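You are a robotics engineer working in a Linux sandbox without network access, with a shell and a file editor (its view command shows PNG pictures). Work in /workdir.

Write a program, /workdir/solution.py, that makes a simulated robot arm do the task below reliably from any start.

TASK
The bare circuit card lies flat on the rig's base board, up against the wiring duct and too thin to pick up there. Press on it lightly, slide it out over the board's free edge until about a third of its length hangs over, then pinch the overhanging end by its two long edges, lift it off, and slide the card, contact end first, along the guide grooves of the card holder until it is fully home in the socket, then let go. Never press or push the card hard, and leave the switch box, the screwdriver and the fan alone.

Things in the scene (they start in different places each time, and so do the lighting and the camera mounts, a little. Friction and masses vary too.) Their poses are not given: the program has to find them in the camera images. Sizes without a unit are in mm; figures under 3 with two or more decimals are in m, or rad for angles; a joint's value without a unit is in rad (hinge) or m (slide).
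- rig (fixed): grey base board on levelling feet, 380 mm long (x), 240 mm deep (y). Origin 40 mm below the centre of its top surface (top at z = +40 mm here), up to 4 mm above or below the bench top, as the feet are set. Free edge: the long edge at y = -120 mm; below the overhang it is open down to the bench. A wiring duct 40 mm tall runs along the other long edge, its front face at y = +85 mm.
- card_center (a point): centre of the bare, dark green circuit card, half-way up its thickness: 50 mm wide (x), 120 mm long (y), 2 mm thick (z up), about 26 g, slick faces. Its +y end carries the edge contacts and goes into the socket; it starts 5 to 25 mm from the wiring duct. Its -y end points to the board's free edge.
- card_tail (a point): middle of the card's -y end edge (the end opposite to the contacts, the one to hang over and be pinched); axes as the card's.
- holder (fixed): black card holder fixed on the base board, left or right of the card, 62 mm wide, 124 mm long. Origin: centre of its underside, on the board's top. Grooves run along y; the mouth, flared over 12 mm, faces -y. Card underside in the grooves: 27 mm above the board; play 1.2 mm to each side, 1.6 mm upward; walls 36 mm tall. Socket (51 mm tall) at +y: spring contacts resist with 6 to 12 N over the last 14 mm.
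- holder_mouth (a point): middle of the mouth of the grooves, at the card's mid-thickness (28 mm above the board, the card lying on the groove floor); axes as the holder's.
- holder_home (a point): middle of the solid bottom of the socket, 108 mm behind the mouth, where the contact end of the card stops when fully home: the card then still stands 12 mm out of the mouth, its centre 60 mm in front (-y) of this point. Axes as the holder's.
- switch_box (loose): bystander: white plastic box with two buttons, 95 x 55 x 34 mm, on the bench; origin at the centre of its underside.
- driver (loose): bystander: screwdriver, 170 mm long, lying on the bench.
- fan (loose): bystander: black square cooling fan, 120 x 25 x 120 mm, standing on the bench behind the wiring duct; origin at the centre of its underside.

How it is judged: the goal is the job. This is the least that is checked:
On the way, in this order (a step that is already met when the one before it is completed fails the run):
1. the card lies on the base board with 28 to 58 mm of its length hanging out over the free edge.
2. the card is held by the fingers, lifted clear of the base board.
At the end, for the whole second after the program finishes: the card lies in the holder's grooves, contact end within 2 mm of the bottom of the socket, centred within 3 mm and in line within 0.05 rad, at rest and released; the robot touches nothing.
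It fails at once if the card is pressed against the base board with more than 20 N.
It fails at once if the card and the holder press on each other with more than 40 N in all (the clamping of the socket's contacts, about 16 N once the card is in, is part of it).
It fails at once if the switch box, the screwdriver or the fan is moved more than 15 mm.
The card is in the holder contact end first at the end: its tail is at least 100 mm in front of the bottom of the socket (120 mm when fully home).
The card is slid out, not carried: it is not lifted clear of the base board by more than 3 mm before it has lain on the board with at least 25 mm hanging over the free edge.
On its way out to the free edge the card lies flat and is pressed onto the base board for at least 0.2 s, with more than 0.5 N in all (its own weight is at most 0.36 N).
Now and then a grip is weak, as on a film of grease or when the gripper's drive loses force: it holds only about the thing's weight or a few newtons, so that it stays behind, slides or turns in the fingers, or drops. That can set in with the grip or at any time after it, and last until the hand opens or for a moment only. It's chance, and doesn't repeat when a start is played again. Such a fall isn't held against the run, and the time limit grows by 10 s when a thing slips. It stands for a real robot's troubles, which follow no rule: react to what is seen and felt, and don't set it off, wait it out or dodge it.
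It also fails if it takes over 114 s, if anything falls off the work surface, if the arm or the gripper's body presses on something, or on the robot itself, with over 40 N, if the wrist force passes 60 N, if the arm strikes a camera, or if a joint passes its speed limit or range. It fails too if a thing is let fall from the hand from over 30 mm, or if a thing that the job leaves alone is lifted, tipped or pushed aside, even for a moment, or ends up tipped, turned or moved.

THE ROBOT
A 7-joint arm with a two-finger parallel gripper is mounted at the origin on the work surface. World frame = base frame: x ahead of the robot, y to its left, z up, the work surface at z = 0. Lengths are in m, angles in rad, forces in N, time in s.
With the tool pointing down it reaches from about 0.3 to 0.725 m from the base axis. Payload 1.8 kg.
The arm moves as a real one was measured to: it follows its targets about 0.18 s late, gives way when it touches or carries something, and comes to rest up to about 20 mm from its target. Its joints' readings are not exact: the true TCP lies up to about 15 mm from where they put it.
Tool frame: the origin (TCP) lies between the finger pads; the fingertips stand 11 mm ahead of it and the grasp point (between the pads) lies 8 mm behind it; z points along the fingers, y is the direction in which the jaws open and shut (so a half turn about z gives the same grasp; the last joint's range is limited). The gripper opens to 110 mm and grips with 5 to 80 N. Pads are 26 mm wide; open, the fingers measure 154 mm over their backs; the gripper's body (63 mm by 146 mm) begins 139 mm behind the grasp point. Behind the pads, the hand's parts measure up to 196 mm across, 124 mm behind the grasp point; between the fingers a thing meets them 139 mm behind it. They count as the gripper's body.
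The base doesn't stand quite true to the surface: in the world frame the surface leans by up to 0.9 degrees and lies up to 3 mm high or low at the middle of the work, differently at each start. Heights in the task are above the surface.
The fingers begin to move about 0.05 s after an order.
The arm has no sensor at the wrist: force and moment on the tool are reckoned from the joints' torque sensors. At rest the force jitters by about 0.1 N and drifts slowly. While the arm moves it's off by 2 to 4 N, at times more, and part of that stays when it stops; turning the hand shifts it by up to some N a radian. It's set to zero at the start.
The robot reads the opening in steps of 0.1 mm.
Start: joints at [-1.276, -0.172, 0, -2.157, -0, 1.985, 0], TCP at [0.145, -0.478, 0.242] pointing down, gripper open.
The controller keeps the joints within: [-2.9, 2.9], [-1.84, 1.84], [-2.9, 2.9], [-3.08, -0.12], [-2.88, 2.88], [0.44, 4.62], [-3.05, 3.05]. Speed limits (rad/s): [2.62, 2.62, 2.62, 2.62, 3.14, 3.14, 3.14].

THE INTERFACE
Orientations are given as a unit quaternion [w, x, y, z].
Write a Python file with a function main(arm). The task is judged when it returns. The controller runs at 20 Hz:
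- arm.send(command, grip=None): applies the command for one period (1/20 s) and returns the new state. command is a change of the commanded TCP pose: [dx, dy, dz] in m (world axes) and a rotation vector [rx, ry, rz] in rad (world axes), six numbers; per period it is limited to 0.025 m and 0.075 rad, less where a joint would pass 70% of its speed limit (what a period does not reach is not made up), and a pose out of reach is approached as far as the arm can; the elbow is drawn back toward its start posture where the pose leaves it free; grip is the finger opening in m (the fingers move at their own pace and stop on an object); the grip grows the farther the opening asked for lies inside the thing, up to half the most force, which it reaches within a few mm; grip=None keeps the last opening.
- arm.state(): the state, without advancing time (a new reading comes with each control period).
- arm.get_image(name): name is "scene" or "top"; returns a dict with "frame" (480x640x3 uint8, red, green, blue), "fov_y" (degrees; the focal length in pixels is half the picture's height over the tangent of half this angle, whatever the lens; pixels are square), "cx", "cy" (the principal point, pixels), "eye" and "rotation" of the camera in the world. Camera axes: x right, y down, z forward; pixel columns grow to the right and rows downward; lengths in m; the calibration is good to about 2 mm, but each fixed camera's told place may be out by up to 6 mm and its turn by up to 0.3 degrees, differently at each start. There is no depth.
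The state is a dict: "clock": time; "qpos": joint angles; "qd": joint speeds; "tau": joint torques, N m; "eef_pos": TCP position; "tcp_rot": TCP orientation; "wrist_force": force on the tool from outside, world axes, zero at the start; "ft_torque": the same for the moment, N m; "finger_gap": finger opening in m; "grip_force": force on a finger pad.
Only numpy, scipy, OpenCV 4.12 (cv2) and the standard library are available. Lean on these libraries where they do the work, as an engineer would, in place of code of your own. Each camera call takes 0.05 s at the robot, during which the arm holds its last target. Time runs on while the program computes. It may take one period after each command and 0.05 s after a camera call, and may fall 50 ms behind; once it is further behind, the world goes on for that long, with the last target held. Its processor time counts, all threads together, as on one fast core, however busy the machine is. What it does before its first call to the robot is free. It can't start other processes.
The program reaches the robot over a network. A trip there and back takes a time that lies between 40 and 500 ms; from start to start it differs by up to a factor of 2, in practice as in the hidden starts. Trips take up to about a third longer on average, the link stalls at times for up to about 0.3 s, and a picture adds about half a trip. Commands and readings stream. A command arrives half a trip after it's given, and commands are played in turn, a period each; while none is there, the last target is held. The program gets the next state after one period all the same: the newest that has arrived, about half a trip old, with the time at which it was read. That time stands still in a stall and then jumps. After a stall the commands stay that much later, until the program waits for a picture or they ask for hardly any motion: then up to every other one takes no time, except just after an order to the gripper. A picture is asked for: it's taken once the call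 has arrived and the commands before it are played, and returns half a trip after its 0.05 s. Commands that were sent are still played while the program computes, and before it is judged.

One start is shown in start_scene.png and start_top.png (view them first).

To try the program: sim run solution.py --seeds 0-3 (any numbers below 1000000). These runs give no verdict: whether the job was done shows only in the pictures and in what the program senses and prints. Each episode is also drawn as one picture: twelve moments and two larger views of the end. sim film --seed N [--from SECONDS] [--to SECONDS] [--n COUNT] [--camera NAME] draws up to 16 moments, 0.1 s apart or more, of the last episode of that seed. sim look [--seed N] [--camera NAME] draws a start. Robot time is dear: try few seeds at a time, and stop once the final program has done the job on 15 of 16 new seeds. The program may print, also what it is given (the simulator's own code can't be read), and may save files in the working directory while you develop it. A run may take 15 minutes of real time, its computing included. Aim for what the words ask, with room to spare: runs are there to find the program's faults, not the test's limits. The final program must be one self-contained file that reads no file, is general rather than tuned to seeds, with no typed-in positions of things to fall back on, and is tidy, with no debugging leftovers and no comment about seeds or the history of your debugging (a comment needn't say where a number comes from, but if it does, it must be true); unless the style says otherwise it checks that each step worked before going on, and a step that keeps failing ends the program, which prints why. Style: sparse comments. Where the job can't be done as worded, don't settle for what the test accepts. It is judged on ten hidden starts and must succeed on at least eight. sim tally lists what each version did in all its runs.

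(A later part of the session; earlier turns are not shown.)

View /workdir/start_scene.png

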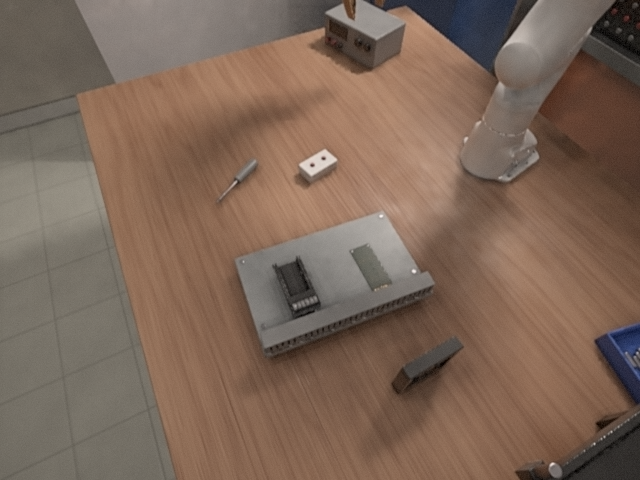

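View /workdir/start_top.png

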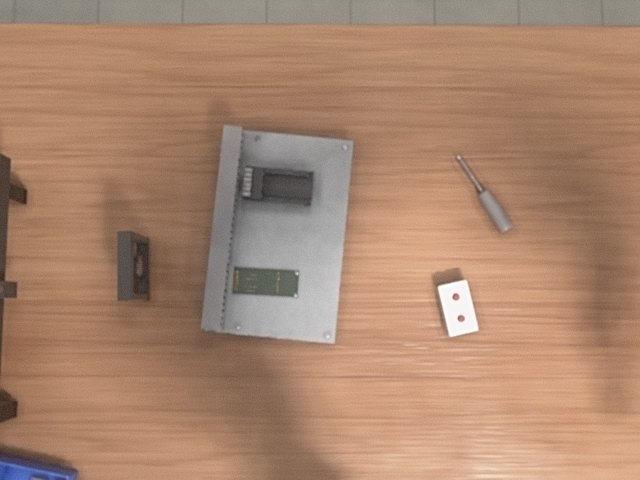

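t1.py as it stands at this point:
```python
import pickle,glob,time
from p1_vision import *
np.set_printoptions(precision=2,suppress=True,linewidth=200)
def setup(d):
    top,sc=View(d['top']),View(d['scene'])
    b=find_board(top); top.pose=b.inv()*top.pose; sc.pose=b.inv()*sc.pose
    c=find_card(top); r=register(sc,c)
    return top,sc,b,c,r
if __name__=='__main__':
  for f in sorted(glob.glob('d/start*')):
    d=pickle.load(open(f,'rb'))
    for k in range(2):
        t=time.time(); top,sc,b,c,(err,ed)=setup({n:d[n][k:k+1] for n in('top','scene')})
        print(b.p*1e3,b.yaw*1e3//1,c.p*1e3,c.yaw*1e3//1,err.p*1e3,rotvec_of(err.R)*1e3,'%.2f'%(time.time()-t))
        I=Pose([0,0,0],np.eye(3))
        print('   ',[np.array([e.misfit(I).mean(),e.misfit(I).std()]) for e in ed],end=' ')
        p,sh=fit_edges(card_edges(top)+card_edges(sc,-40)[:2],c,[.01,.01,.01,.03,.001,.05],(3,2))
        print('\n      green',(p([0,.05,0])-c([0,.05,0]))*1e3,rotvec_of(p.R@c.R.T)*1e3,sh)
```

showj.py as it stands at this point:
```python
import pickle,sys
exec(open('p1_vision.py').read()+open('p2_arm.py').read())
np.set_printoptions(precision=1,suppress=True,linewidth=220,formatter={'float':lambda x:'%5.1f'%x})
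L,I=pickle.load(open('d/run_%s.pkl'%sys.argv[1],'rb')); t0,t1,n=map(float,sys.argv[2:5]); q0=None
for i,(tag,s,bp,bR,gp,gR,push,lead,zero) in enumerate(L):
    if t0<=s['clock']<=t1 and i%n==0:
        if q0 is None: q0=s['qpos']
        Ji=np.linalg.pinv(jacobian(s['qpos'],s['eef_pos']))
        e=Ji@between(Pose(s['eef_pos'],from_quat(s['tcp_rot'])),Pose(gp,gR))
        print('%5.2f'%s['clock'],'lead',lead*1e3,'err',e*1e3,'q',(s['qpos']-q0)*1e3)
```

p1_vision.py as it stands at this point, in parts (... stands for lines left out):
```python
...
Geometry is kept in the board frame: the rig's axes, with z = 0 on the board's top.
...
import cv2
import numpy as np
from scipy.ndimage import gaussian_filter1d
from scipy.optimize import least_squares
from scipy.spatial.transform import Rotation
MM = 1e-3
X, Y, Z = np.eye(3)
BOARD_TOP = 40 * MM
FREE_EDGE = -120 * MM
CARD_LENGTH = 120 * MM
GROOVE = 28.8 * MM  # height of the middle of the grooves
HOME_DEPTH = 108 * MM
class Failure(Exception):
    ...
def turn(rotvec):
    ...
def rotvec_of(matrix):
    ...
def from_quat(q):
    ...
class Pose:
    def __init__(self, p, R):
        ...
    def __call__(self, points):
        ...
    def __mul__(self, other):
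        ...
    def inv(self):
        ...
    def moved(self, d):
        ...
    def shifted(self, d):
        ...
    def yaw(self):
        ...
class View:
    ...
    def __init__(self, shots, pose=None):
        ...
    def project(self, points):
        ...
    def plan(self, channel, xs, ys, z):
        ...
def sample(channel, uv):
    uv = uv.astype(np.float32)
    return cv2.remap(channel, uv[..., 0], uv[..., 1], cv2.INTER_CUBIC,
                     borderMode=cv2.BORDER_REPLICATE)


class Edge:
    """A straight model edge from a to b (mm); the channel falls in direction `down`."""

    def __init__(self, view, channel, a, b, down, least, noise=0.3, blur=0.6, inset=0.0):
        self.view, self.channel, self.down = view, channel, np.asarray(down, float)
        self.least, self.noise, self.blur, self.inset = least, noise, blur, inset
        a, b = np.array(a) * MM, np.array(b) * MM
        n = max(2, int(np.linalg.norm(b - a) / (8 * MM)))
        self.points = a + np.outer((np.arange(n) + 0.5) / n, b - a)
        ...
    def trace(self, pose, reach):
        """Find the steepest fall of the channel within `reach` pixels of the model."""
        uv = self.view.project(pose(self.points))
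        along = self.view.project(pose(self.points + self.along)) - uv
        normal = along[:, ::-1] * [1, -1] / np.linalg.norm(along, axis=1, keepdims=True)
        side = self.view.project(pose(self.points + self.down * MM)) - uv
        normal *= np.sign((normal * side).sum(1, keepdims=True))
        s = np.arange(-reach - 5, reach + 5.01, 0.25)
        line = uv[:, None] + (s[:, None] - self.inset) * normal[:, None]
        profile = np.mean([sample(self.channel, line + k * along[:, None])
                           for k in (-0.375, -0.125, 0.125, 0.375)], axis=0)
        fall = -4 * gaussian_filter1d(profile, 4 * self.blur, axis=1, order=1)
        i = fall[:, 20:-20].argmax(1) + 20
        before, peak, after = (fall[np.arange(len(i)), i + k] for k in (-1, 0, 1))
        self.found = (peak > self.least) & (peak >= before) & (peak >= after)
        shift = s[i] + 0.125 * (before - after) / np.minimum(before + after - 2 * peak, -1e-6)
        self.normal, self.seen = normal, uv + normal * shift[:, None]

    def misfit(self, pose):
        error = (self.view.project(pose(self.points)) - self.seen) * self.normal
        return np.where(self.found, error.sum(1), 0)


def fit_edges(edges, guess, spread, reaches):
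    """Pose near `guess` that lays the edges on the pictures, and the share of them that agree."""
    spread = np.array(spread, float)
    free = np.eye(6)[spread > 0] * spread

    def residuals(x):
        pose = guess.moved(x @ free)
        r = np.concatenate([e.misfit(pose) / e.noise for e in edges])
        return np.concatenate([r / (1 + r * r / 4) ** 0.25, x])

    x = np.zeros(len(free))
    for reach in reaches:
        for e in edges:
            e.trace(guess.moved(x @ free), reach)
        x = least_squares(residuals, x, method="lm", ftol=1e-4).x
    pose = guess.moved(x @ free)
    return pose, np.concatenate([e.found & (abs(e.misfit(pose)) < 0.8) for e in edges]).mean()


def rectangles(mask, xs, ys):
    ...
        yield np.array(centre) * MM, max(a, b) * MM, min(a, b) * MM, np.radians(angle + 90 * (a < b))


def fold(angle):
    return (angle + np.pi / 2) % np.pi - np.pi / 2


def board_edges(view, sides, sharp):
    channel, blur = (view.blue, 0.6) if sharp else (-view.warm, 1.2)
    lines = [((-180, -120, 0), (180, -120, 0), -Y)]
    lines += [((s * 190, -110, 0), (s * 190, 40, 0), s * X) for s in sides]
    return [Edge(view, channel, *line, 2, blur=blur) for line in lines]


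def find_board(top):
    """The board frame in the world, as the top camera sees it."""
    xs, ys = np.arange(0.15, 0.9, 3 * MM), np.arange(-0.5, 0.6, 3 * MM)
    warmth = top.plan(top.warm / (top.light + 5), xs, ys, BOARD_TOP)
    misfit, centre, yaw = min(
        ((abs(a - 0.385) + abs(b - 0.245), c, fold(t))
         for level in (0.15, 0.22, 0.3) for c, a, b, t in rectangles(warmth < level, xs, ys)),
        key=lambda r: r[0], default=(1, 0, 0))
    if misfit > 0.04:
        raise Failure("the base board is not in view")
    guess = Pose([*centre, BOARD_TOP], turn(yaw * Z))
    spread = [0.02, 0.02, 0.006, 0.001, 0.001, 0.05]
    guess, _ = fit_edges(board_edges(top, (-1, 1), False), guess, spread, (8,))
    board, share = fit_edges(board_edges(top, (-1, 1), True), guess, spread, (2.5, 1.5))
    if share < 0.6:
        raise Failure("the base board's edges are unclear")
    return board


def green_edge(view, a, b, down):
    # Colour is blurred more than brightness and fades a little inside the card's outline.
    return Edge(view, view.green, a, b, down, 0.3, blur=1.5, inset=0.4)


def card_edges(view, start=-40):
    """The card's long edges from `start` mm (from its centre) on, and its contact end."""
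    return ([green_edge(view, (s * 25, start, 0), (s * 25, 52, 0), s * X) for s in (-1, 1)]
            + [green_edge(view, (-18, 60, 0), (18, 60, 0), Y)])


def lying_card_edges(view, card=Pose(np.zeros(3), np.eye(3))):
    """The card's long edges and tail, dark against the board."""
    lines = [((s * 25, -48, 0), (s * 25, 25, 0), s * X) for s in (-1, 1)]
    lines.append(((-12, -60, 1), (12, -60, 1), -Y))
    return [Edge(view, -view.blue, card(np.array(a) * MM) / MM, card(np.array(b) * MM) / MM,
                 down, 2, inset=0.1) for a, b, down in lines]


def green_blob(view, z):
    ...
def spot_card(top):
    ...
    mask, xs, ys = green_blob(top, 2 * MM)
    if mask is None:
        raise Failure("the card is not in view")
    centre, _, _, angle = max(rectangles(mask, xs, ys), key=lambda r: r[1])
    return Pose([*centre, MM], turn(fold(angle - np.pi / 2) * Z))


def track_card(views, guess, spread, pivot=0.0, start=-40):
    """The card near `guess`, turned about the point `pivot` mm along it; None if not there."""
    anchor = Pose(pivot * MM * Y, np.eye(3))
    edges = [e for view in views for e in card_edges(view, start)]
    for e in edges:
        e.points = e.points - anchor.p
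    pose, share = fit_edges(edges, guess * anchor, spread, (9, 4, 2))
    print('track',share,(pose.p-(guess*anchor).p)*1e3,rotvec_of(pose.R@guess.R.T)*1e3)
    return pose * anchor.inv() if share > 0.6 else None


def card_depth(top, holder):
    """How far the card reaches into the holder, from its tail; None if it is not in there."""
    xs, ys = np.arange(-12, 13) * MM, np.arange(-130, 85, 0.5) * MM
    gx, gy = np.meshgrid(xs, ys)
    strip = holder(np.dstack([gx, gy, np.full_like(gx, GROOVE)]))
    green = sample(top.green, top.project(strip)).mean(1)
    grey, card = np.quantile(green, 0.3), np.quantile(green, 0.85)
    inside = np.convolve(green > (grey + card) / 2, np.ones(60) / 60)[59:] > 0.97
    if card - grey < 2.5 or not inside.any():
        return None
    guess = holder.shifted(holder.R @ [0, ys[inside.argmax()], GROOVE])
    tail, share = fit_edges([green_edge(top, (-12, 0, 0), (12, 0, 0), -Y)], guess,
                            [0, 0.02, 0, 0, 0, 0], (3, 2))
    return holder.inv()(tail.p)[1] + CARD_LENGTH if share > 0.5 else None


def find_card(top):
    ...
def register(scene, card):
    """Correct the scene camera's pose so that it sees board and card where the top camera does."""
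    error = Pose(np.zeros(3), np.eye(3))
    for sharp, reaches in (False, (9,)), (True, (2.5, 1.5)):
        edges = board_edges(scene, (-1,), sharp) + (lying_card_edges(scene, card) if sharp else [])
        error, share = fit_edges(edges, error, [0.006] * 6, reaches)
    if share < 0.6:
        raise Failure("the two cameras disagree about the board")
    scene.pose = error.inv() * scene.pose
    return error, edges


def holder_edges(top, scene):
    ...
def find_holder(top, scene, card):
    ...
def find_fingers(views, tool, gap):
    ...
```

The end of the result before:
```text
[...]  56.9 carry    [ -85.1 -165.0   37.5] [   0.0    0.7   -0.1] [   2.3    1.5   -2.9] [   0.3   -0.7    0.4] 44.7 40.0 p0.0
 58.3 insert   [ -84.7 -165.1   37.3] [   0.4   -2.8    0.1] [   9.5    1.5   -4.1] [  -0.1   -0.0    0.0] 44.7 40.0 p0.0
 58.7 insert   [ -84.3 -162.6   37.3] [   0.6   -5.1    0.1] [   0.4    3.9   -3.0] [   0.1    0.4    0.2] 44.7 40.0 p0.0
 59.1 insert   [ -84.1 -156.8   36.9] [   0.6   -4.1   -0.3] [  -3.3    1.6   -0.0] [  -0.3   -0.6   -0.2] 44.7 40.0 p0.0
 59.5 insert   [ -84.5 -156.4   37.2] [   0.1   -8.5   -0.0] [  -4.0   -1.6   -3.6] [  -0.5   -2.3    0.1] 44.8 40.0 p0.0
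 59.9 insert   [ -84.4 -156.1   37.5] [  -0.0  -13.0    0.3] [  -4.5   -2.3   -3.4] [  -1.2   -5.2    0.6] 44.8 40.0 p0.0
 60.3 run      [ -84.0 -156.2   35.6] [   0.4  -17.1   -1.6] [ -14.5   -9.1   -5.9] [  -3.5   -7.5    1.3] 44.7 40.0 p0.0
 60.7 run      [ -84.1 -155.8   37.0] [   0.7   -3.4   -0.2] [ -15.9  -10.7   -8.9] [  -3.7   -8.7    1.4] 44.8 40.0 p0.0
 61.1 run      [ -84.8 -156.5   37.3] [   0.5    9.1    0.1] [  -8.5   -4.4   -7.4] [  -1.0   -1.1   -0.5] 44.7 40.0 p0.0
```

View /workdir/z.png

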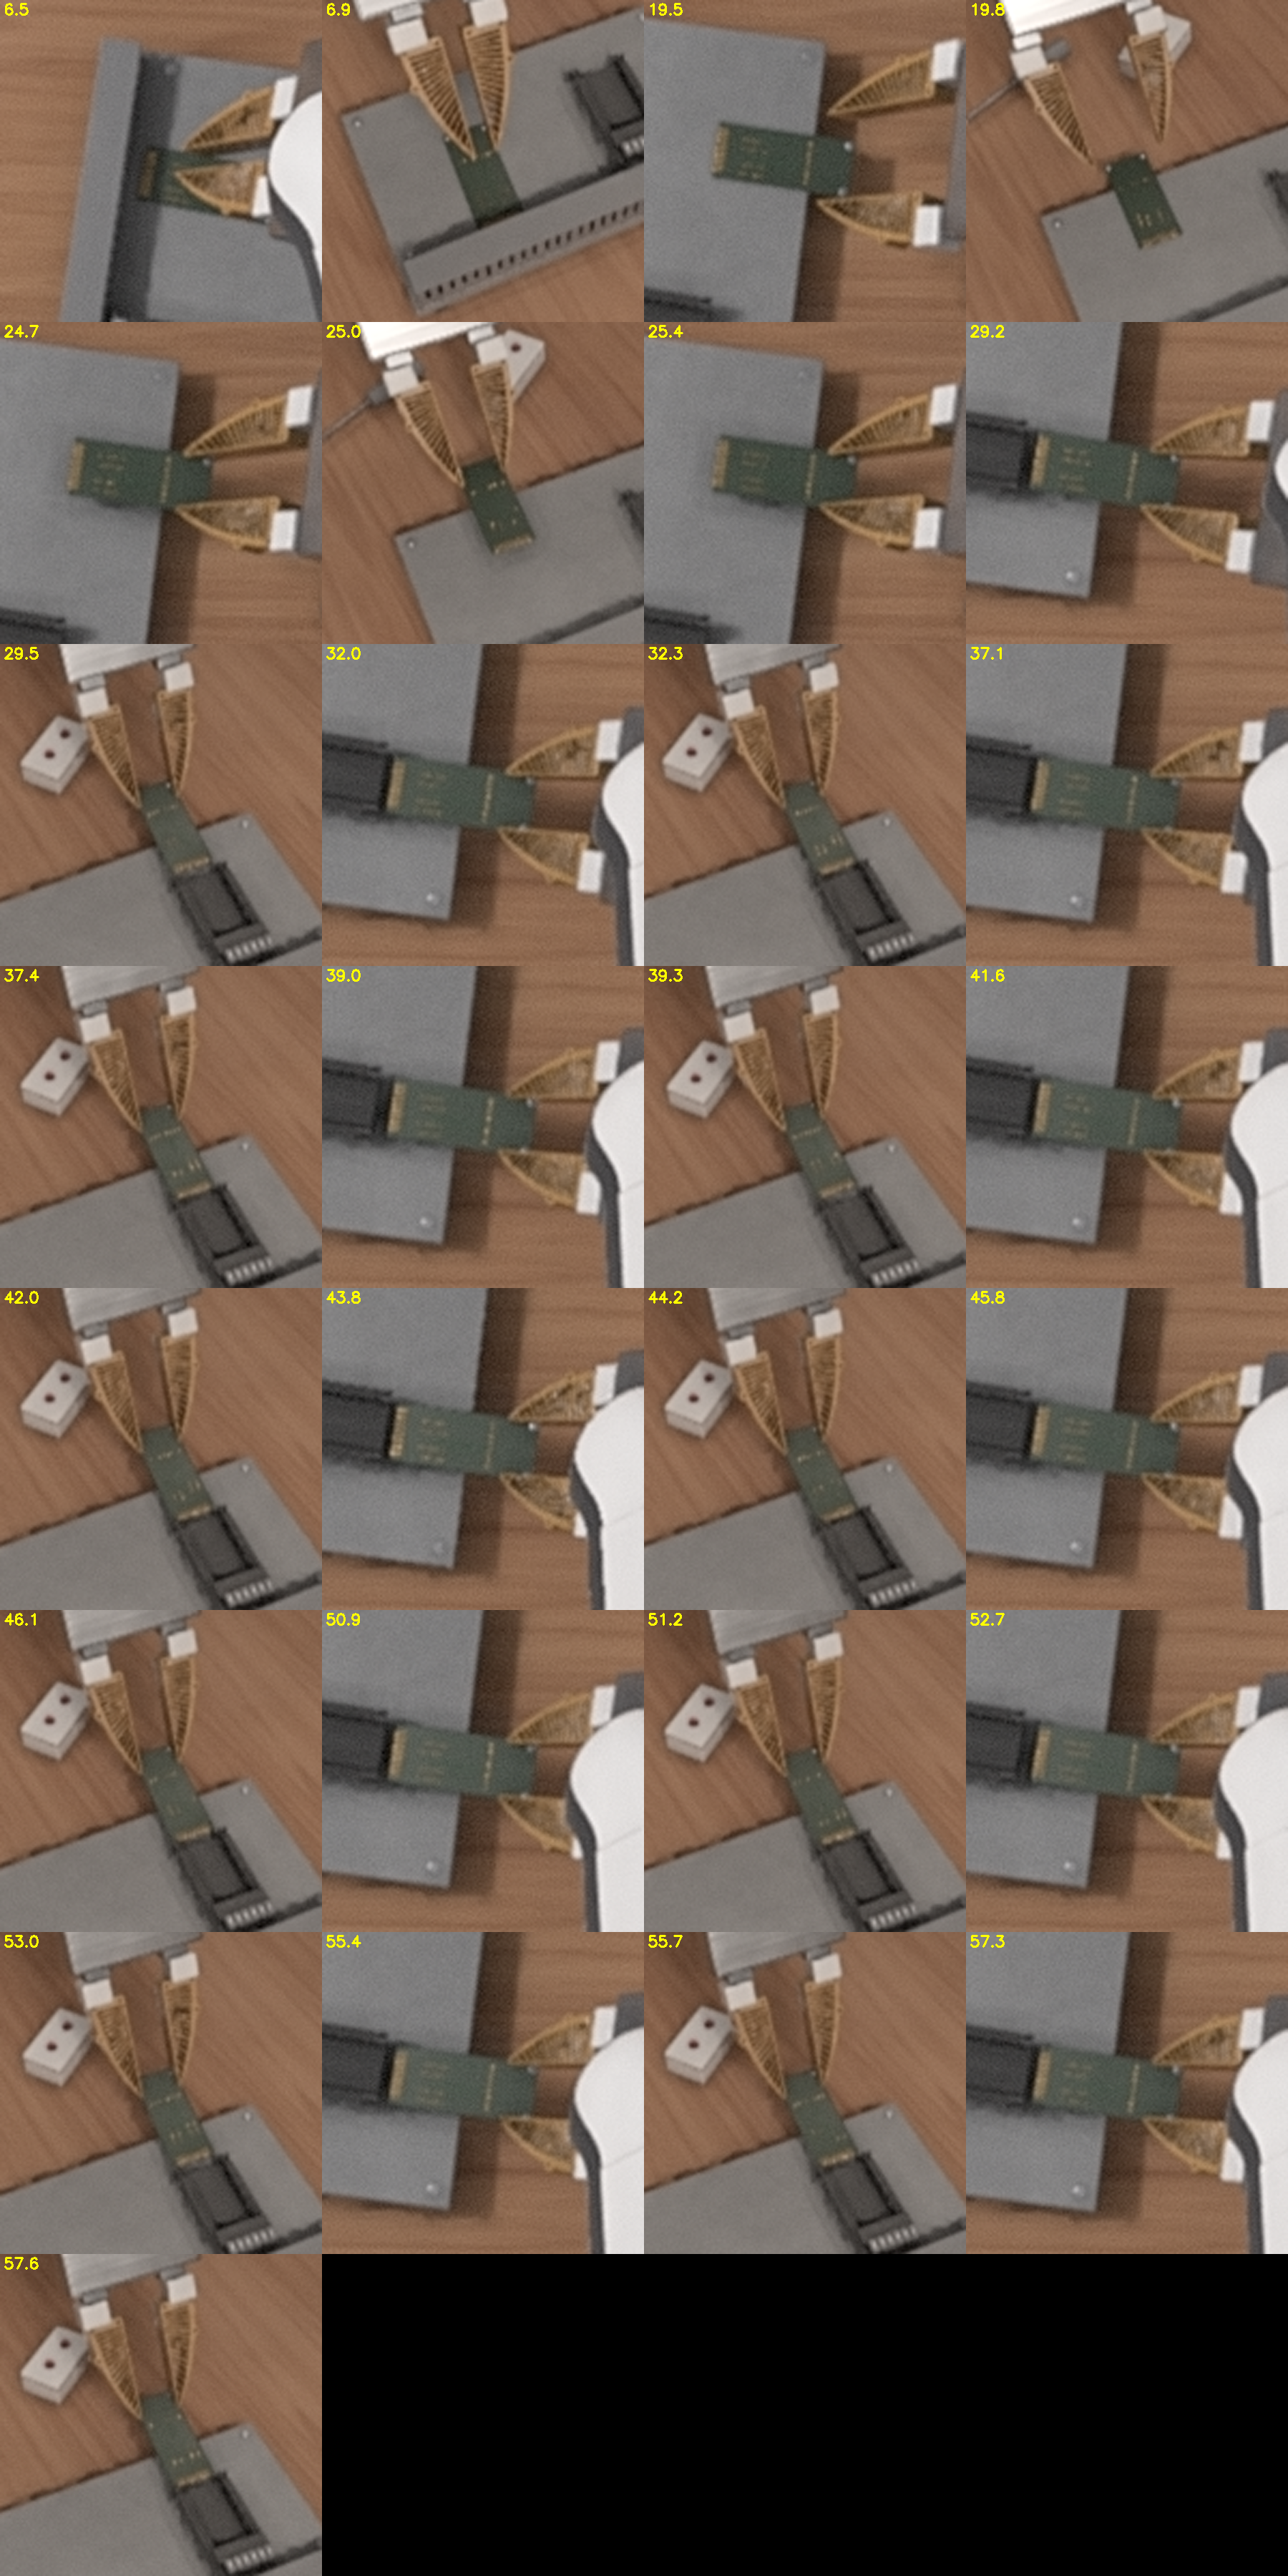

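```bash
cd /workdir; cat > t9.py <<'E'
from t1 import *
import sys
L,I=pickle.load(open('d/run_%s.pkl'%sys.argv[1],'rb'))
top,sc,b,c,_=setup({'top':[i[1] for i in I[:3]],'scene':[i[1] for i in I[3:5]]})
h=find_holder(top,sc,c); cams={'top':top.pose,'scene':sc.pose}
def at(t): return min(I,key=lambda i:abs(i[2]['clock']-t))
rows=[]
for tt,ts in((25.4,25.0),(29.2,29.5),(32,32.3),(57.3,57.6)):
    V=[View([at(t)[1]],cams[at(t)[0]]) for t in(tt,ts)]; s=at(ts)[2]
    tool=b.inv()*Pose(s['eef_pos'],from_quat(s['tcp_rot'])); d=find_fingers(V,tool,s['finger_gap']); tool=tool.shifted(d); print(tool.p*1e3,tool.R[:,2])
    xs=np.arange(-.045,.045,.00025)+tool.p[0]; ys=np.arange(.125,-.03,-.00025)+tool.p[1]
    o=[]
    for v in V: o+=[v.plan(v.light,xs,ys,.029)*1.6,100+8*v.plan(v.green,xs,ys,.029)]
    rows.append(np.hstack(o))
cv2.imwrite('z.png',np.clip(np.vstack([rows[0],rows[2],rows[3]]),0,255).astype(np.uint8))
E
python3 t9.py 4147281
```

View /workdir/z.png

```text
holder 0.6093152761459351 -0.08499999999999991 -0.04699999999999996 -0.05000000000000002 0.9367088607594937
fingers [1.5 9.5 3.5] [17.05 14.05]
[  78.26 -147.71   29.04] [ 0.01  0.57 -0.82]
fingers [ 2.  10.   4.5] [14.42 13.88]
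[ -85.96 -169.5    34.52] [ 0.02  0.51 -0.86]
fingers [1.5 9.5 4. ] [14.33 13.56]
[ -86.79 -165.58   35.37] [ 0.01  0.47 -0.88]
fingers [1.5 9.5 3.5] [13.46 12.97]
[ -84.73 -165.11   38.28] [ 0.01  0.45 -0.89]
```

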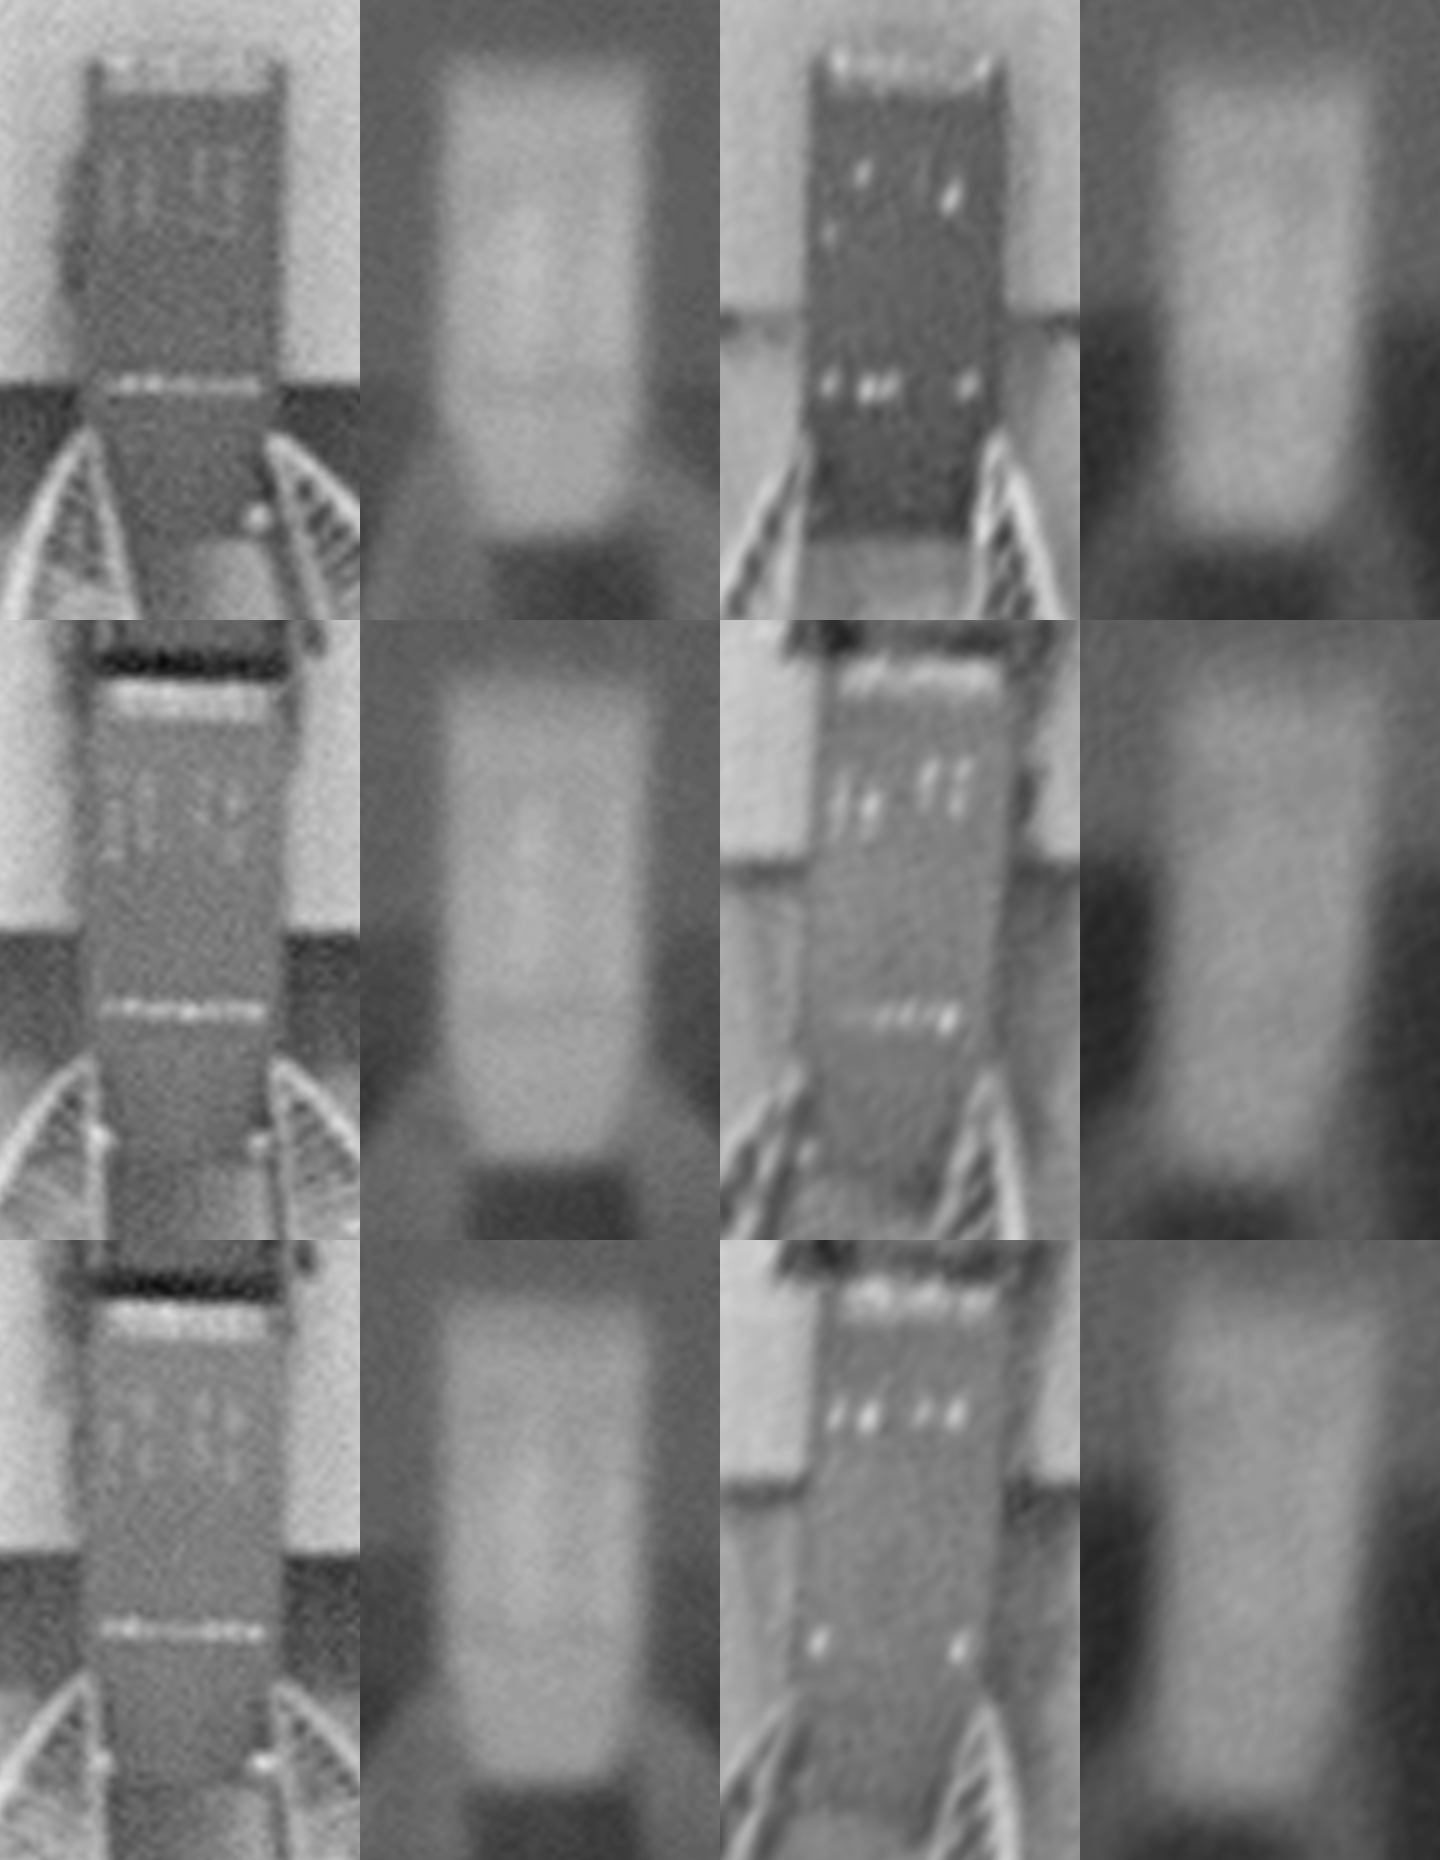

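```bash
cd /workdir; cat > t10.py <<'E'
from t1 import *
import sys
L,I=pickle.load(open('d/run_%s.pkl'%sys.argv[1],'rb'))
top,sc,b,c,_=setup({'top':[i[1] for i in I[:3]],'scene':[i[1] for i in I[3:5]]})
h=find_holder(top,sc,c); cams={'top':top.pose,'scene':sc.pose}
def at(t): return min(I,key=lambda i:abs(i[2]['clock']-t))
np.set_printoptions(precision=1)
for tt,ts in((19.5,19.8),(25.4,25.0),(29.2,29.5),(32,32.3),(57.3,57.6)):
    V=[View([at(t)[1]],cams[at(t)[0]]) for t in(tt,ts)]; s=at(ts)[2]
    tool=b.inv()*Pose(s['eef_pos'],from_quat(s['tcp_rot'])); d=find_fingers(V,tool,s['finger_gap']); tool=tool.shifted(d)
    if tt<20: p=track_card(V,Pose([.078,-.097,.001],turn(-.02*Z)),[.01,.01,0,0,0,.1])
    else:
        g=tool*Pose([0,0,0],(turn(.61*X)@np.array([-Y,-X,-Z]).T).T)*Pose([0,.048,0],np.eye(3))
        p=track_card(V,g,[.004,.006,.002,.04,0,.03],-48,-20); print('guess tip',g([0,.06,0])*1e3,'fit',p([0,.06,0])*1e3)
    for v in V:
        for e in card_edges(v,-20): e.trace(p,4); print('   ',e.misfit(p))
E
python3 t10.py 4147281
```

```text
holder 0.6093152761459351 -0.08499999999999991 -0.04699999999999996 -0.05000000000000002 0.9367088607594937
fingers [ 1.5 10.   2.5] [16.9  9.8]
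track 0.8846153846153846 [ 2.4 -0.4  0. ] [0.  0.  2.8]
    [ 0.1  0.   0.1  0.1  0.1 -0.1 -0.1  0.1  0. ]
    [-0.5  0.3  0.4  0.1  0.  -0.1 -0.3 -0.  -0.2]
    [ 0.1 -0.8 -0.5 -1. ]
    [-0.4  0.  -0.3 -0.1 -0.1 -0.1 -0.6 -0.5 -0.4]
    [ 0.1 -0.   0.2  0.2 -0.  -0.4 -0.2 -0.1 -0.3]
    [1.4 1.8 1.3 1.1]
fingers [1.5 9.5 3.5] [17.1 14. ]
track 0.8863636363636364 [-0.3  0.9 -3.9] [66.8 -0.   2.5]
guess tip [ 80.3 -39.7  28.5] fit [ 79.8 -39.1  31.8]
    [-0.6 -0.4 -0.4 -0.3 -0.6 -0.7 -1.  -0.5 -0.4]
    [-0.5 -0.2 -0.  -0.1  0.3 -0.2 -0.2 -0.   0.3]
    [-0.8 -0.2 -0.3 -0.1]
    [-0.1  0.3 -0.   0.5  0.1  0.  -0.   0.4 -0. ]
    [-0.3 -0.   0.  -0.2 -0.4 -0.5 -0.7 -0.8 -0.8]
    [0.4 1.3 1.2 1.5]
fingers [ 2.  10.   4.5] [14.4 13.9]
track 0.7045454545454546 [-1.2  1.8 -2.7] [ 61.1  -0.  -13.6]
guess tip [-81.5 -61.9  26.1] fit [-81.3 -59.9  29.9]
    [-0.2 -0.1 -0.3 -0.3 -0.8 -0.5 -1.  -0.4 -1.1]
    [-0.4 -0.6 -0.3  0.2  0.1  0.1 -0.  -0.  -0.2]
    [-1.1 -1.  -0.6  0.3]
    [-0.2 -0.2 -0.1 -0.3 -0.4  0.1  0.6  0.3 -0.2]
    [-0.4 -0.8 -0.9 -0.7 -1.  -1.  -1.3 -1.1 -1.3]
    [0.1 1.2 1.2 0.9]
fingers [1.5 9.5 4. ] [14.3 13.6]
track 0.7727272727272727 [-0.7  2.3 -2.6] [85.2 -0.  -6.7]
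guess tip [-84.2 -58.4  22.3] fit [-84.1 -55.4  28.8]
    [-0.3 -0.3 -0.2 -0.1 -0.5 -0.5 -0.8 -0.6 -1. ]
    [-0.7 -0.5  0.1 -0.   0.2  0.2  0.1 -0.4 -0.5]
    [-0.7 -0.3  0.  -0.2]
    [-0.4  0.  -0.1 -0.1 -0.2 -0.4 -0.   0.7 -0.1]
    [-0.8 -1.1 -1.1 -1.1 -1.  -1.4 -1.3 -1.7 -1.6]
    [0.2 0.5 0.7 1.5]
fingers [1.5 9.5 3.5] [13.5 13. ]
track 0.7727272727272727 [-0.9  2.6 -2.5] [60.9 -0.  -4.8]
guess tip [-82.1 -58.3  22.7] fit [-82.5 -55.   26.8]
    [-0.5 -0.5 -0.1 -0.4 -0.5 -0.8 -0.8 -0.7 -1.1]
    [-0.6 -0.4 -0.1 -0.  -0.1  0.2 -0.3 -0.3 -0.4]
    [-0.3 -0.5  0.1  0. ]
    [-0.1 -0.  -0.1  0.  -0.5 -0.1 -0.3 -0.2 -0.2]
    [-0.5 -0.6 -0.8 -1.  -0.7 -0.9 -1.6 -1.6 -1.5]
    [-0.4  0.2  0.9  1.7]
```

```bash
cd /workdir; cat > t11.py <<'E'
from t1 import *
np.set_printoptions(precision=0,linewidth=250,formatter={'float':lambda x:'%3.0f'%x})
for f in sorted(glob.glob('d/start*')):
    d=pickle.load(open(f,'rb')); top,sc,b,c,_=setup(d)
    for ys in(np.arange(-28,-15.),np.arange(43,65.)):
      gx,gy=np.meshgrid(np.arange(-18,18.1,1),ys)
      P=c(np.dstack([gx,gy,0*gx+1])*MM)
      for v in top,sc:
        print('top' if v is top else 'scn',ys[0],sample(v.light,v.project(P)).mean(1),sample(v.warm,v.project(P)).mean(1))
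E
python3 t11.py
```

```text
top -28.0 [ 92  91  92  96 104 112 117 114 106  98  93  91  92] [  7   8  10  13  14  16  16  16  14  13  11   9   7]
scn -28.0 [ 73  73  73  73  73  73  73  74  74  74  73  73  73] [  7   7   7   7   7   7   7   7   7   7   7   7   7]
top 43.0 [ 99  98  98  97  96  95  95  97 102 109 113 115 116 117 117 116 111 105 100  99 100 103] [  3   4   5   6   8  11  15  19  24  28  32  35  37  37  35  32  27  22  17  12   8   5]
scn 43.0 [ 74  74  74  73  73  72  72  73  74  76  79  81  85  90  97 102 104 101  95  89  83  80] [  9   9   9  10  11  13  15  17  20  22  24  27  28  29  29  29  28  26  23  21  18  15]
top -28.0 [ 74  73  74  79  87  97 102 100  91  82  76  73  73] [  6   8  10  12  14  15  16  15  14  12  10   8   6]
scn -28.0 [ 69  71  76  82  89  92  92  89  83  77  72  70  70] [ 12  13  14  15  15  16  16  15  15  14  13  12  11]
top 43.0 [ 58  55  53  51  50  50  51  55  62  70  75  76  73  70  68  66  64  64  64  65  67  69] [  2   3   3   4   6   9  11  15  18  21  24  25  26  26  24  22  19  15  12   9   6   4]
scn 43.0 [ 57  52  47  42  39  38  40  43  47  52  58  68  81  96 109 119 124 126 126 125 125 124] [  8   8   9  10  11  12  13  14  15  16  17  17  16  16  15  14  14  13  12  11  11  11]
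top -28.0 [ 83  83  84  86  90  95  99  98  93  88  85  84  84] [  4   6   7   9  10  11  12  11  10   9   7   6   4]
scn -28.0 [ 81  81  84  89  97 104 108 107 103  96  89  84  82] [ 11  13  14  15  16  17  17  17  16  15  14  13  12]
top 43.0 [ 84  84  84  83  82  81  80  79  78  80  82  81  78  74  69  67  66  67  70  74  76  77] [  2   2   3   4   5   7   9  12  16  19  22  24  25  25  23  21  18  14  11   8   5   3]
scn 43.0 [ 81  80  79  77  76  76  77  78  78  78  78  77  76  74  72  68  65  65  69  80  95 111] [  8   8   9  10  12  13  15  17  19  21  23  24  24  24  23  21  20  18  15  14  12  11]
top -28.0 [ 77  77  78  85  96 106 110 106  96  87  81  79  80] [  8  10  12  15  17  18  19  18  16  14  12   9   7]
scn -28.0 [ 74  75  77  80  83  86  86  85  83  80  78  76  75] [ 11  11  12  12  13  13  13  13  12  12  11  11  10]
top 43.0 [ 83  83  83  81  80  80  83  93 108 123 132 133 127 117 105  99 101 112 127 137 143 145] [  4   5   7   9  12  16  21  27  32  36  40  41  41  39  35  30  24  18  13   9   5   2]
scn 43.0 [ 79  78  77  76  75  74  77  86 101 119 133 139 137 127 114 105 102 106 113 120 124 126] [ 11  12  13  15  18  21  24  28  31  34  37  38  38  37  35  32  29  25  22  19  16  13]
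top -28.0 [ 93  93  93  96 101 106 110 109 104  99  96  95  95] [  7   8  10  12  13  14  15  14  13  12  10   8   6]
scn -28.0 [ 85  86  87  90  93  95  95  92  89  87  86  85  85] [ 10  11  12  12  13  13  13  12  12  11  10   9   9]
top 43.0 [ 91  91  90  89  86  84  85  92 107 127 146 157 157 146 129 113 107 112 125 138 144 144] [  4   5   7   9  12  17  23  29  36  42  47  51  52  50  47  41  35  28  22  17  12   9]
scn 43.0 [ 87  87  86  85  85  86  88  92  97 102 104 104 102 100  99  99 102 108 113 116 115 114] [  9  10  11  13  15  18  21  24  27  29  31  32  31  30  28  25  22  19  16  14  12  11]
top -28.0 [ 86  86  87  92  99 107 111 108 100  92  87  86  87] [  7   9  11  12  14  15  16  15  14  12  10   8   6]
scn -28.0 [ 87  88  91  94  97  99  98  96  93  90  89  88  88] [ 10  10  11  11  12  12  12  11  11  10  10   9   8]
top 43.0 [ 81  79  75  70  65  61  61  66  74  84  90  93  90  84  77  72  71  74  79  84  86  87] [  4   4   5   6   8  11  14  18  22  25  28  30  30  29  27  24  20  16  12   8   5   3]
scn 43.0 [ 77  72  68  65  64  67  76  90 106 119 128 132 134 134 133 132 131 131 130 130 130 130] [  7   7   7   7   7   7   7   7   6   6   6   6   5   5   5   5   5   5   5   5   5   5]
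```

```bash
cd /workdir; python3 - <<'E'
s=open('p1_vision.py').read()
s=s.replace('''        fall = -4 * gaussian_filter1d(profile, 4 * self.blur, axis=1, order=1)
''','''        fall = -4 ** self.order * gaussian_filter1d(profile, 4 * self.blur, axis=1, order=self.order)
''').replace('''falls in direction `down`."""
''','''falls in direction `down`."""
    order = 1
''').replace('''def fit_edges(''','''class Ridge(Edge):
    """A bright line instead of a step."""
    order = 2


def fit_edges(''').replace("-4 ** self.order *","-(4 ** self.order) *")
s=s.replace('board_edges(scene, (-1,), sharp)','board_edges(scene, sharp)').replace('board_edges(top, (-1, 1), ','board_edges(top, ').replace('(view, sides, sharp)','(view, sharp)').replace('for s in sides]','for s in (-1, 1)]').replace('[0.006] * 6','[0.008] * 6')
a=s.index('def track_card'); b=s.index('def card_depth')
s=s[:a]+'''def track_card(top, guess):
    """Place and heading of the card near `guess`, at the same height; None if not there."""
    card, share = fit_edges(card_edges(top), guess, [0.01, 0.01, 0, 0, 0, 0.05], (8, 3, 2))
    print('track',share,(card.p-guess.p)*1e3,rotvec_of(card.R@guess.R.T)*1e3)
    return card if share > 0.55 else None


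def contacts_offset(views, card):
    """How far the gold contacts lie ahead of and above where `card` has them; None if unseen."""
    bars = [Ridge(v, v.warm, (-18, 55.2, 1), (18, 55.2, 1), Y, 0.25, blur=1.2) for v in views]
    seen, share = fit_edges(bars, card, [0, 0.01, 0.01, 0, 0, 0], (6, 2))
    print('gold',share,(seen.p-card.p)*1e3)
    return seen.p - card.p if share > 0.7 else None


'''+s[b:]
s=s.replace('''def card_edges(view, start=-40):
    """The card's long edges from `start` mm (from its centre) on, and its contact end."""
''','''def card_edges(view):
    """The card's long edges, clear of the fingers, and its contact end."""
''').replace('(s * 25, start, 0)','(s * 25, -20, 0)')
open('p1_vision.py','w').write(s)
E
cat > t10.py <<'E'
from t1 import *
import sys
for f in sorted(glob.glob('d/start*')):
    d=pickle.load(open(f,'rb')); top,sc,b,c,(err,ed)=setup(d); I=Pose([0,0,0],np.eye(3))
    h=find_holder(top,sc,c); e=holder_edges(top,sc); [x.trace(h,1.5) for x in e]
    print(np.array([e.misfit(I).mean() for e in ed]),rotvec_of(err.R)*1e3,np.array([x.misfit(h).mean() for x in e if x.view is sc])); contacts_offset([top,sc],c)
L,I=pickle.load(open('d/run_%s.pkl'%sys.argv[1],'rb'))
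top,sc,b,c,_=setup({'top':[i[1] for i in I[:3]],'scene':[i[1] for i in I[3:5]]})
h=find_holder(top,sc,c); cams={'top':top.pose,'scene':sc.pose}
def at(t): return min(I,key=lambda i:abs(i[2]['clock']-t))
np.set_printoptions(precision=1)
for tt,ts in((19.5,19.8),(25.4,25.0),(29.2,29.5),(32,32.3),(39,39.3),(41.6,42),(43.8,44.2),(57.3,57.6)):
    V=[View([at(t)[1]],cams[at(t)[0]]) for t in(tt,ts)]; s=at(ts)[2]
    tool=b.inv()*Pose(s['eef_pos'],from_quat(s['tcp_rot'])); d=find_fingers(V,tool,s['finger_gap']); tool=tool.shifted(d)
    if tt<20: p=track_card(V[0],Pose([.078,-.097,.001],turn(-.02*Z)))
    else:
        g=tool*Pose([0,0,0],(turn(.606*X)@np.array([-Y,-X,-Z]).T).T)*Pose([0,.048,0],np.eye(3))
        p=track_card(V[0],g); print('guess tip',g([0,.06,0])*1e3)
    contacts_offset(V,p)
E
python3 t10.py 4147281
```

```text
holder 0.6744415163993835 -0.09499999999999992 -0.05199999999999996 -2.7755575615628914e-17 0.8481012658227848
[-0.    0.03 -0.09  0.    0.26 -0.03] [  1.17 -22.48   7.32] [-0.42  0.49 -0.46  0.6 ]
gold 1.0 [0.   0.38 1.26]
holder 0.6089468002319336 -0.08499999999999991 -0.04699999999999996 -0.05000000000000002 0.9240506329113924
[ 0.01  0.03 -0.03 -0.15 -0.02 -0.12] [14.11 -5.1   3.45] [ 0.32  0.03 -0.2   0.35]
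gold 1.0 [ 0.   -0.32  2.34]
holder 0.6903918981552124 0.0702754841272839 -0.042999999999999955 -0.025000000000000022 0.8354430379746836
[ 0.01  0.09 -0.01 -0.28 -0.05 -0.11] [15.21  3.37  7.23] [ 0.23  0.16 -0.12  0.21]
gold 1.0 [0.   0.14 0.39]
holder 0.8171912431716919 -0.0789999999999999 -0.05199999999999996 -2.7755575615628914e-17 0.9113924050632911
[ 0.    0.03 -0.06 -0.12  0.08 -0.  ] [-1.53 12.18  7.44] [ 0.61 -0.13  0.16 -0.24]
gold 1.0 [ 0.   -0.7  -0.36]
holder 0.5520021319389343 -0.08299999999999991 -0.05199999999999996 0.024999999999999967 0.8607594936708861
[ 0.02  0.03 -0.05 -0.21 -0.01 -0.44] [4.37 2.97 2.61] [-0.81  0.14 -0.42  0.05]
gold 1.0 [ 0.   -0.58  2.3 ]
holder 0.6779808402061462 -0.0739999999999999 -0.04499999999999996 -0.025000000000000022 0.8987341772151899
[ 0.01  0.01 -0.01 -0.1  -0.06 -0.16] [13.21  1.73  2.7 ] [-0.03  0.15 -0.44  0.29]
gold 0.5 [ 0.   -0.33 -0.04]
holder 0.6093152761459351 -0.08499999999999991 -0.04699999999999996 -0.05000000000000002 0.9493670886075949
fingers [ 1.5 10.   2. ] [16.9  9.8]
track 1.0 [2.5 0.7 0. ] [0.  0.  3.5]
gold 1.0 [0.  1.  0.4]
fingers [1.5 9.5 3.5] [17.1 14. ]
track 1.0 [-1.   1.1  0. ] [ 0.   0.  -6.3]
guess tip [ 80.3 -39.7  29. ]
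gold 1.0 [ 0.   1.4 -1.9]
fingers [ 2.  10.5  5. ] [14.3 13.9]
track 0.9090909090909091 [-0.7  2.9  0. ] [ 0.   0.  -5.9]
guess tip [-81.5 -61.4  27. ]
gold 1.0 [ 0.  -0.5 -3.1]
fingers [1.5 9.5 4.5] [14.4 13.5]
track 0.9545454545454546 [-0.5  3.5  0. ] [-0.   0.   0.4]
guess tip [-84.2 -58.4  23.2]
gold 1.0 [ 0.  -1.1 -4.4]
fingers [1.  9.5 2.5] [12.7 13.5]
track 1.0 [-0.3  3.3  0. ] [ 0.  -0.   0.3]
guess tip [-82.3 -64.6  21. ]
gold 1.0 [ 0.  -0.3 -1.1]
fingers [1.  9.5 3.5] [13.1 12.8]
track 0.8636363636363636 [-0.3  3.1  0. ] [ 0.  -0.  11.5]
guess tip [-83.1 -58.4  22.6]
gold 1.0 [ 0.  -0.7 -3.6]
fingers [1.  9.5 3.5] [13.4 13. ]
track 0.9545454545454546 [-1.3  3.   0. ] [-0.  -0.  13.5]
guess tip [-82.3 -56.8  22.4]
gold 1.0 [ 0.  -1.1 -4.4]
fingers [1.5 9.5 4. ] [13.5 12.9]
track 0.9545454545454546 [-0.9  3.5  0. ] [ 0.  -0.   0.2]
guess tip [-82.1 -58.2  23.6]
gold 1.0 [ 0.  -1.  -3.7]
```

```bash
cd /workdir; cat > t12.py <<'E'
from t1 import *
import sys
L,I=pickle.load(open('d/run_%s.pkl'%sys.argv[1],'rb'))
top,sc,b,c,_=setup({'top':[i[1] for i in I[:3]],'scene':[i[1] for i in I[3:5]]})
h=find_holder(top,sc,c); cams={'top':top.pose,'scene':sc.pose}
def at(t): return min(I,key=lambda i:abs(i[2]['clock']-t))
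for tt,ts in((19.5,19.8),(25.4,25.0),(29.2,29.5),(39,39.3),(57.3,57.6)):
    V=[View([at(t)[1]],cams[at(t)[0]]) for t in(tt,ts)]; s=at(ts)[2]
    tool=b.inv()*Pose(s['eef_pos'],from_quat(s['tcp_rot'])); d=find_fingers(V,tool,s['finger_gap']); tool=tool.shifted(d)
    if tt<20: p=track_card(V[0],Pose([.078,-.097,.001],turn(-.02*Z)))
    else: p=track_card(V[0],tool*Pose([0,0,0],(turn(.606*X)@np.array([-Y,-X,-Z]).T).T)*Pose([0,.048,0],np.eye(3)))
    with np.printoptions(linewidth=250,formatter={'float':lambda x:'%3.0f'%x}):
      for v in V:
        for y0 in (-15,30):
            gy,gx=np.meshgrid(np.arange(y0,y0+18.),np.r_[np.arange(-31,-18.),np.arange(19,32.)])
            a=sample(v.light,v.project(p(np.dstack([gx,gy,0*gx+1])*MM))).mean(1); print('top' if v is V[0] else 'scn','%3d'%y0,a[:13],a[13:])
        gx,gy=np.meshgrid(np.arange(-18,18.),np.r_[np.arange(-28,-15.),np.arange(45,66.)])
        a=sample(v.light,v.project(p(np.dstack([gx,gy,0*gx+1])*MM))).mean(1); print('   y   ',a[:13],a[13:])
E
python3 t12.py 4147281 | grep -v -e fing -e track
```

```text
holder 0.6093152761459351 -0.08499999999999991 -0.04699999999999996 -0.05000000000000002 0.9493670886075949
top -15 [122 120 118 115 109 100  87  75  66  63  62  62  63] [ 64  63  62  64  72  84  97 107 115 119 121 121 122]
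top  30 [126 125 124 120 113 102  90  78  69  64  63  66  71] [ 66  66  65  67  74  84  96 107 115 120 123 124 124]
   y    [ 64  64  64  64  68  78  88  93  90  82  72  65  62] [ 68  68  67  66  67  71  77  85  94 100 101 101 103 109 116 119 119 118 118 118 121]
scn -15 [115 115 115 113 108  98  84  71  61  57  54  55  58] [ 55  52  51  55  62  74  90 103 111 114 114 115 115]
scn  30 [117 118 120 119 114 104  92  78  68  62  61  64  66] [ 59  58  56  56  62  74  90 104 112 115 116 117 118]
   y    [ 53  54  56  58  59  61  62  62  61  60  58  56  55] [ 62  61  61  62  63  66  70  75  80  84  88  91  94  96  98 100 102 105 108 111 114]
top -15 [ 85  83  80  77  74  70  67  66  66  66  66  65  65] [ 67  67  66  64  66  73  81  91  99 105 109 111 112]
top  30 [102  99  95  91  85  79  73  69  67  67  69  71  73] [ 67  66  65  66  70  77  85  95 102 107 110 112 113]
   y    [ 66  66  65  65  67  75  85  94  95  89  79  70  64] [ 69  68  68  68  68  69  72  80  90  98 102 102 102 103 106 109 110 108 106 106 108]
scn -15 [ 89  88  88  90  90  88  84  77  71  66  63  62  62] [ 62  62  60  57  55  55  58  61  64  67  70  70  70]
scn  30 [107 105 105 105 103  99  92  83  74  67  64  64  64] [ 60  61  61  60  60  62  67  75  83  87  88  89  91]
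   y    [ 55  55  55  58  62  68  73  77  78  77  74  70  65] [ 64  63  62  62  62  62  64  68  73  79  84  88  93  97 100 102 103 101  99  96  95]
top -15 [ 66  65  64  62  60  59  62  65  68  72  73  72  71] [ 71  73  73  72  70  66  60  55  51  47  46  49  50]
top  30 [ 95  93  91  87  83  80  77  74  73  75  76  76  77] [ 75  74  76  76  76  81  88  95 103 108 110 113 115]
   y    [ 69  70  77  88  97 102  97  87  77  70  69  71  71] [ 75  73  74  77  84  94 103 108 110 112 116 121 121 110  87  59  37  29  29  32  34]
scn -15 [ 90  92  94  96  97  96  92  86  82  80  79  80  82] [ 79  80  81  80  78  75  71  65  61  60  60  60  60]
scn  30 [113 113 113 113 110 105  97  88  80  77  77  78  78] [ 84  84  84  83  81  76  72  68  65  64  65  69  75]
   y    [ 74  76  78  81  85  88  89  88  86  82  79  77  76] [ 79  78  77  78  78  79  82  85  90  94 100 105 109 110 109 104  98  92  86  83  82]
top -15 [ 60  58  54  53  55  59  63  67  72  77  79  77  77] [ 77  78  79  78  74  68  62  54  47  44  44  46  49]
top  30 [ 97  93  88  82  78  75  73  74  77  81  85  86  86] [ 83  83  82  83  84  86  90  96 103 107 109 111 113]
   y    [ 74  75  81  93 103 108 104  93  83  76  73  75  75] [ 81  80  81  84  90  97 105 109 111 113 119 125 127 116  91  62  39  29  30  35  39]
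scn -15 [ 94  96  98 100  98  94  87  81  79  79  80  82  83] [ 81  80  79  78  74  69  65  63  63  64  65  67  67]
scn  30 [116 114 113 112 109 103  95  86  79  75  75  76  76] [ 80  79  79  77  75  72  71  73  77  80  82  83  85]
   y    [ 77  80  84  90  95  97  96  93  88  84  81  79  79] [ 76  75  75  76  78  82  86  90  95 100 105 109 111 109 104  98  92  88  85  84  84]
top -15 [ 74  73  71  70  68  68  70  72  74  77  78  78  78] [ 78  79  79  77  76  74  69  66  66  65  64  65  68]
top  30 [ 87  84  81  78  74  71  72  74  78  81  84  84  84] [ 84  84  83  84  84  85  88  94  99 103 106 109 112]
   y    [ 74  75  83  94 103 104  99  89  80  76  76  78  78] [ 83  82  83  86  93 101 109 113 113 116 119 121 115  99  74  47  29  24  25  28  34]
scn -15 [ 89  91  94  96  97  96  92  86  82  80  80  81  82] [ 80  80  80  79  77  74  69  65  63  63  64  65  66]
scn  30 [115 113 112 110 108 104  98  90  82  76  74  75  79] [ 79  79  79  78  76  73  70  69  68  68  69  72  76]
   y    [ 77  77  79  82  84  86  86  85  84  82  80  79  79] [ 75  75  74  74  75  77  80  85  91  95  99 104 107 108 105  98  88  78  68  61  57]
```

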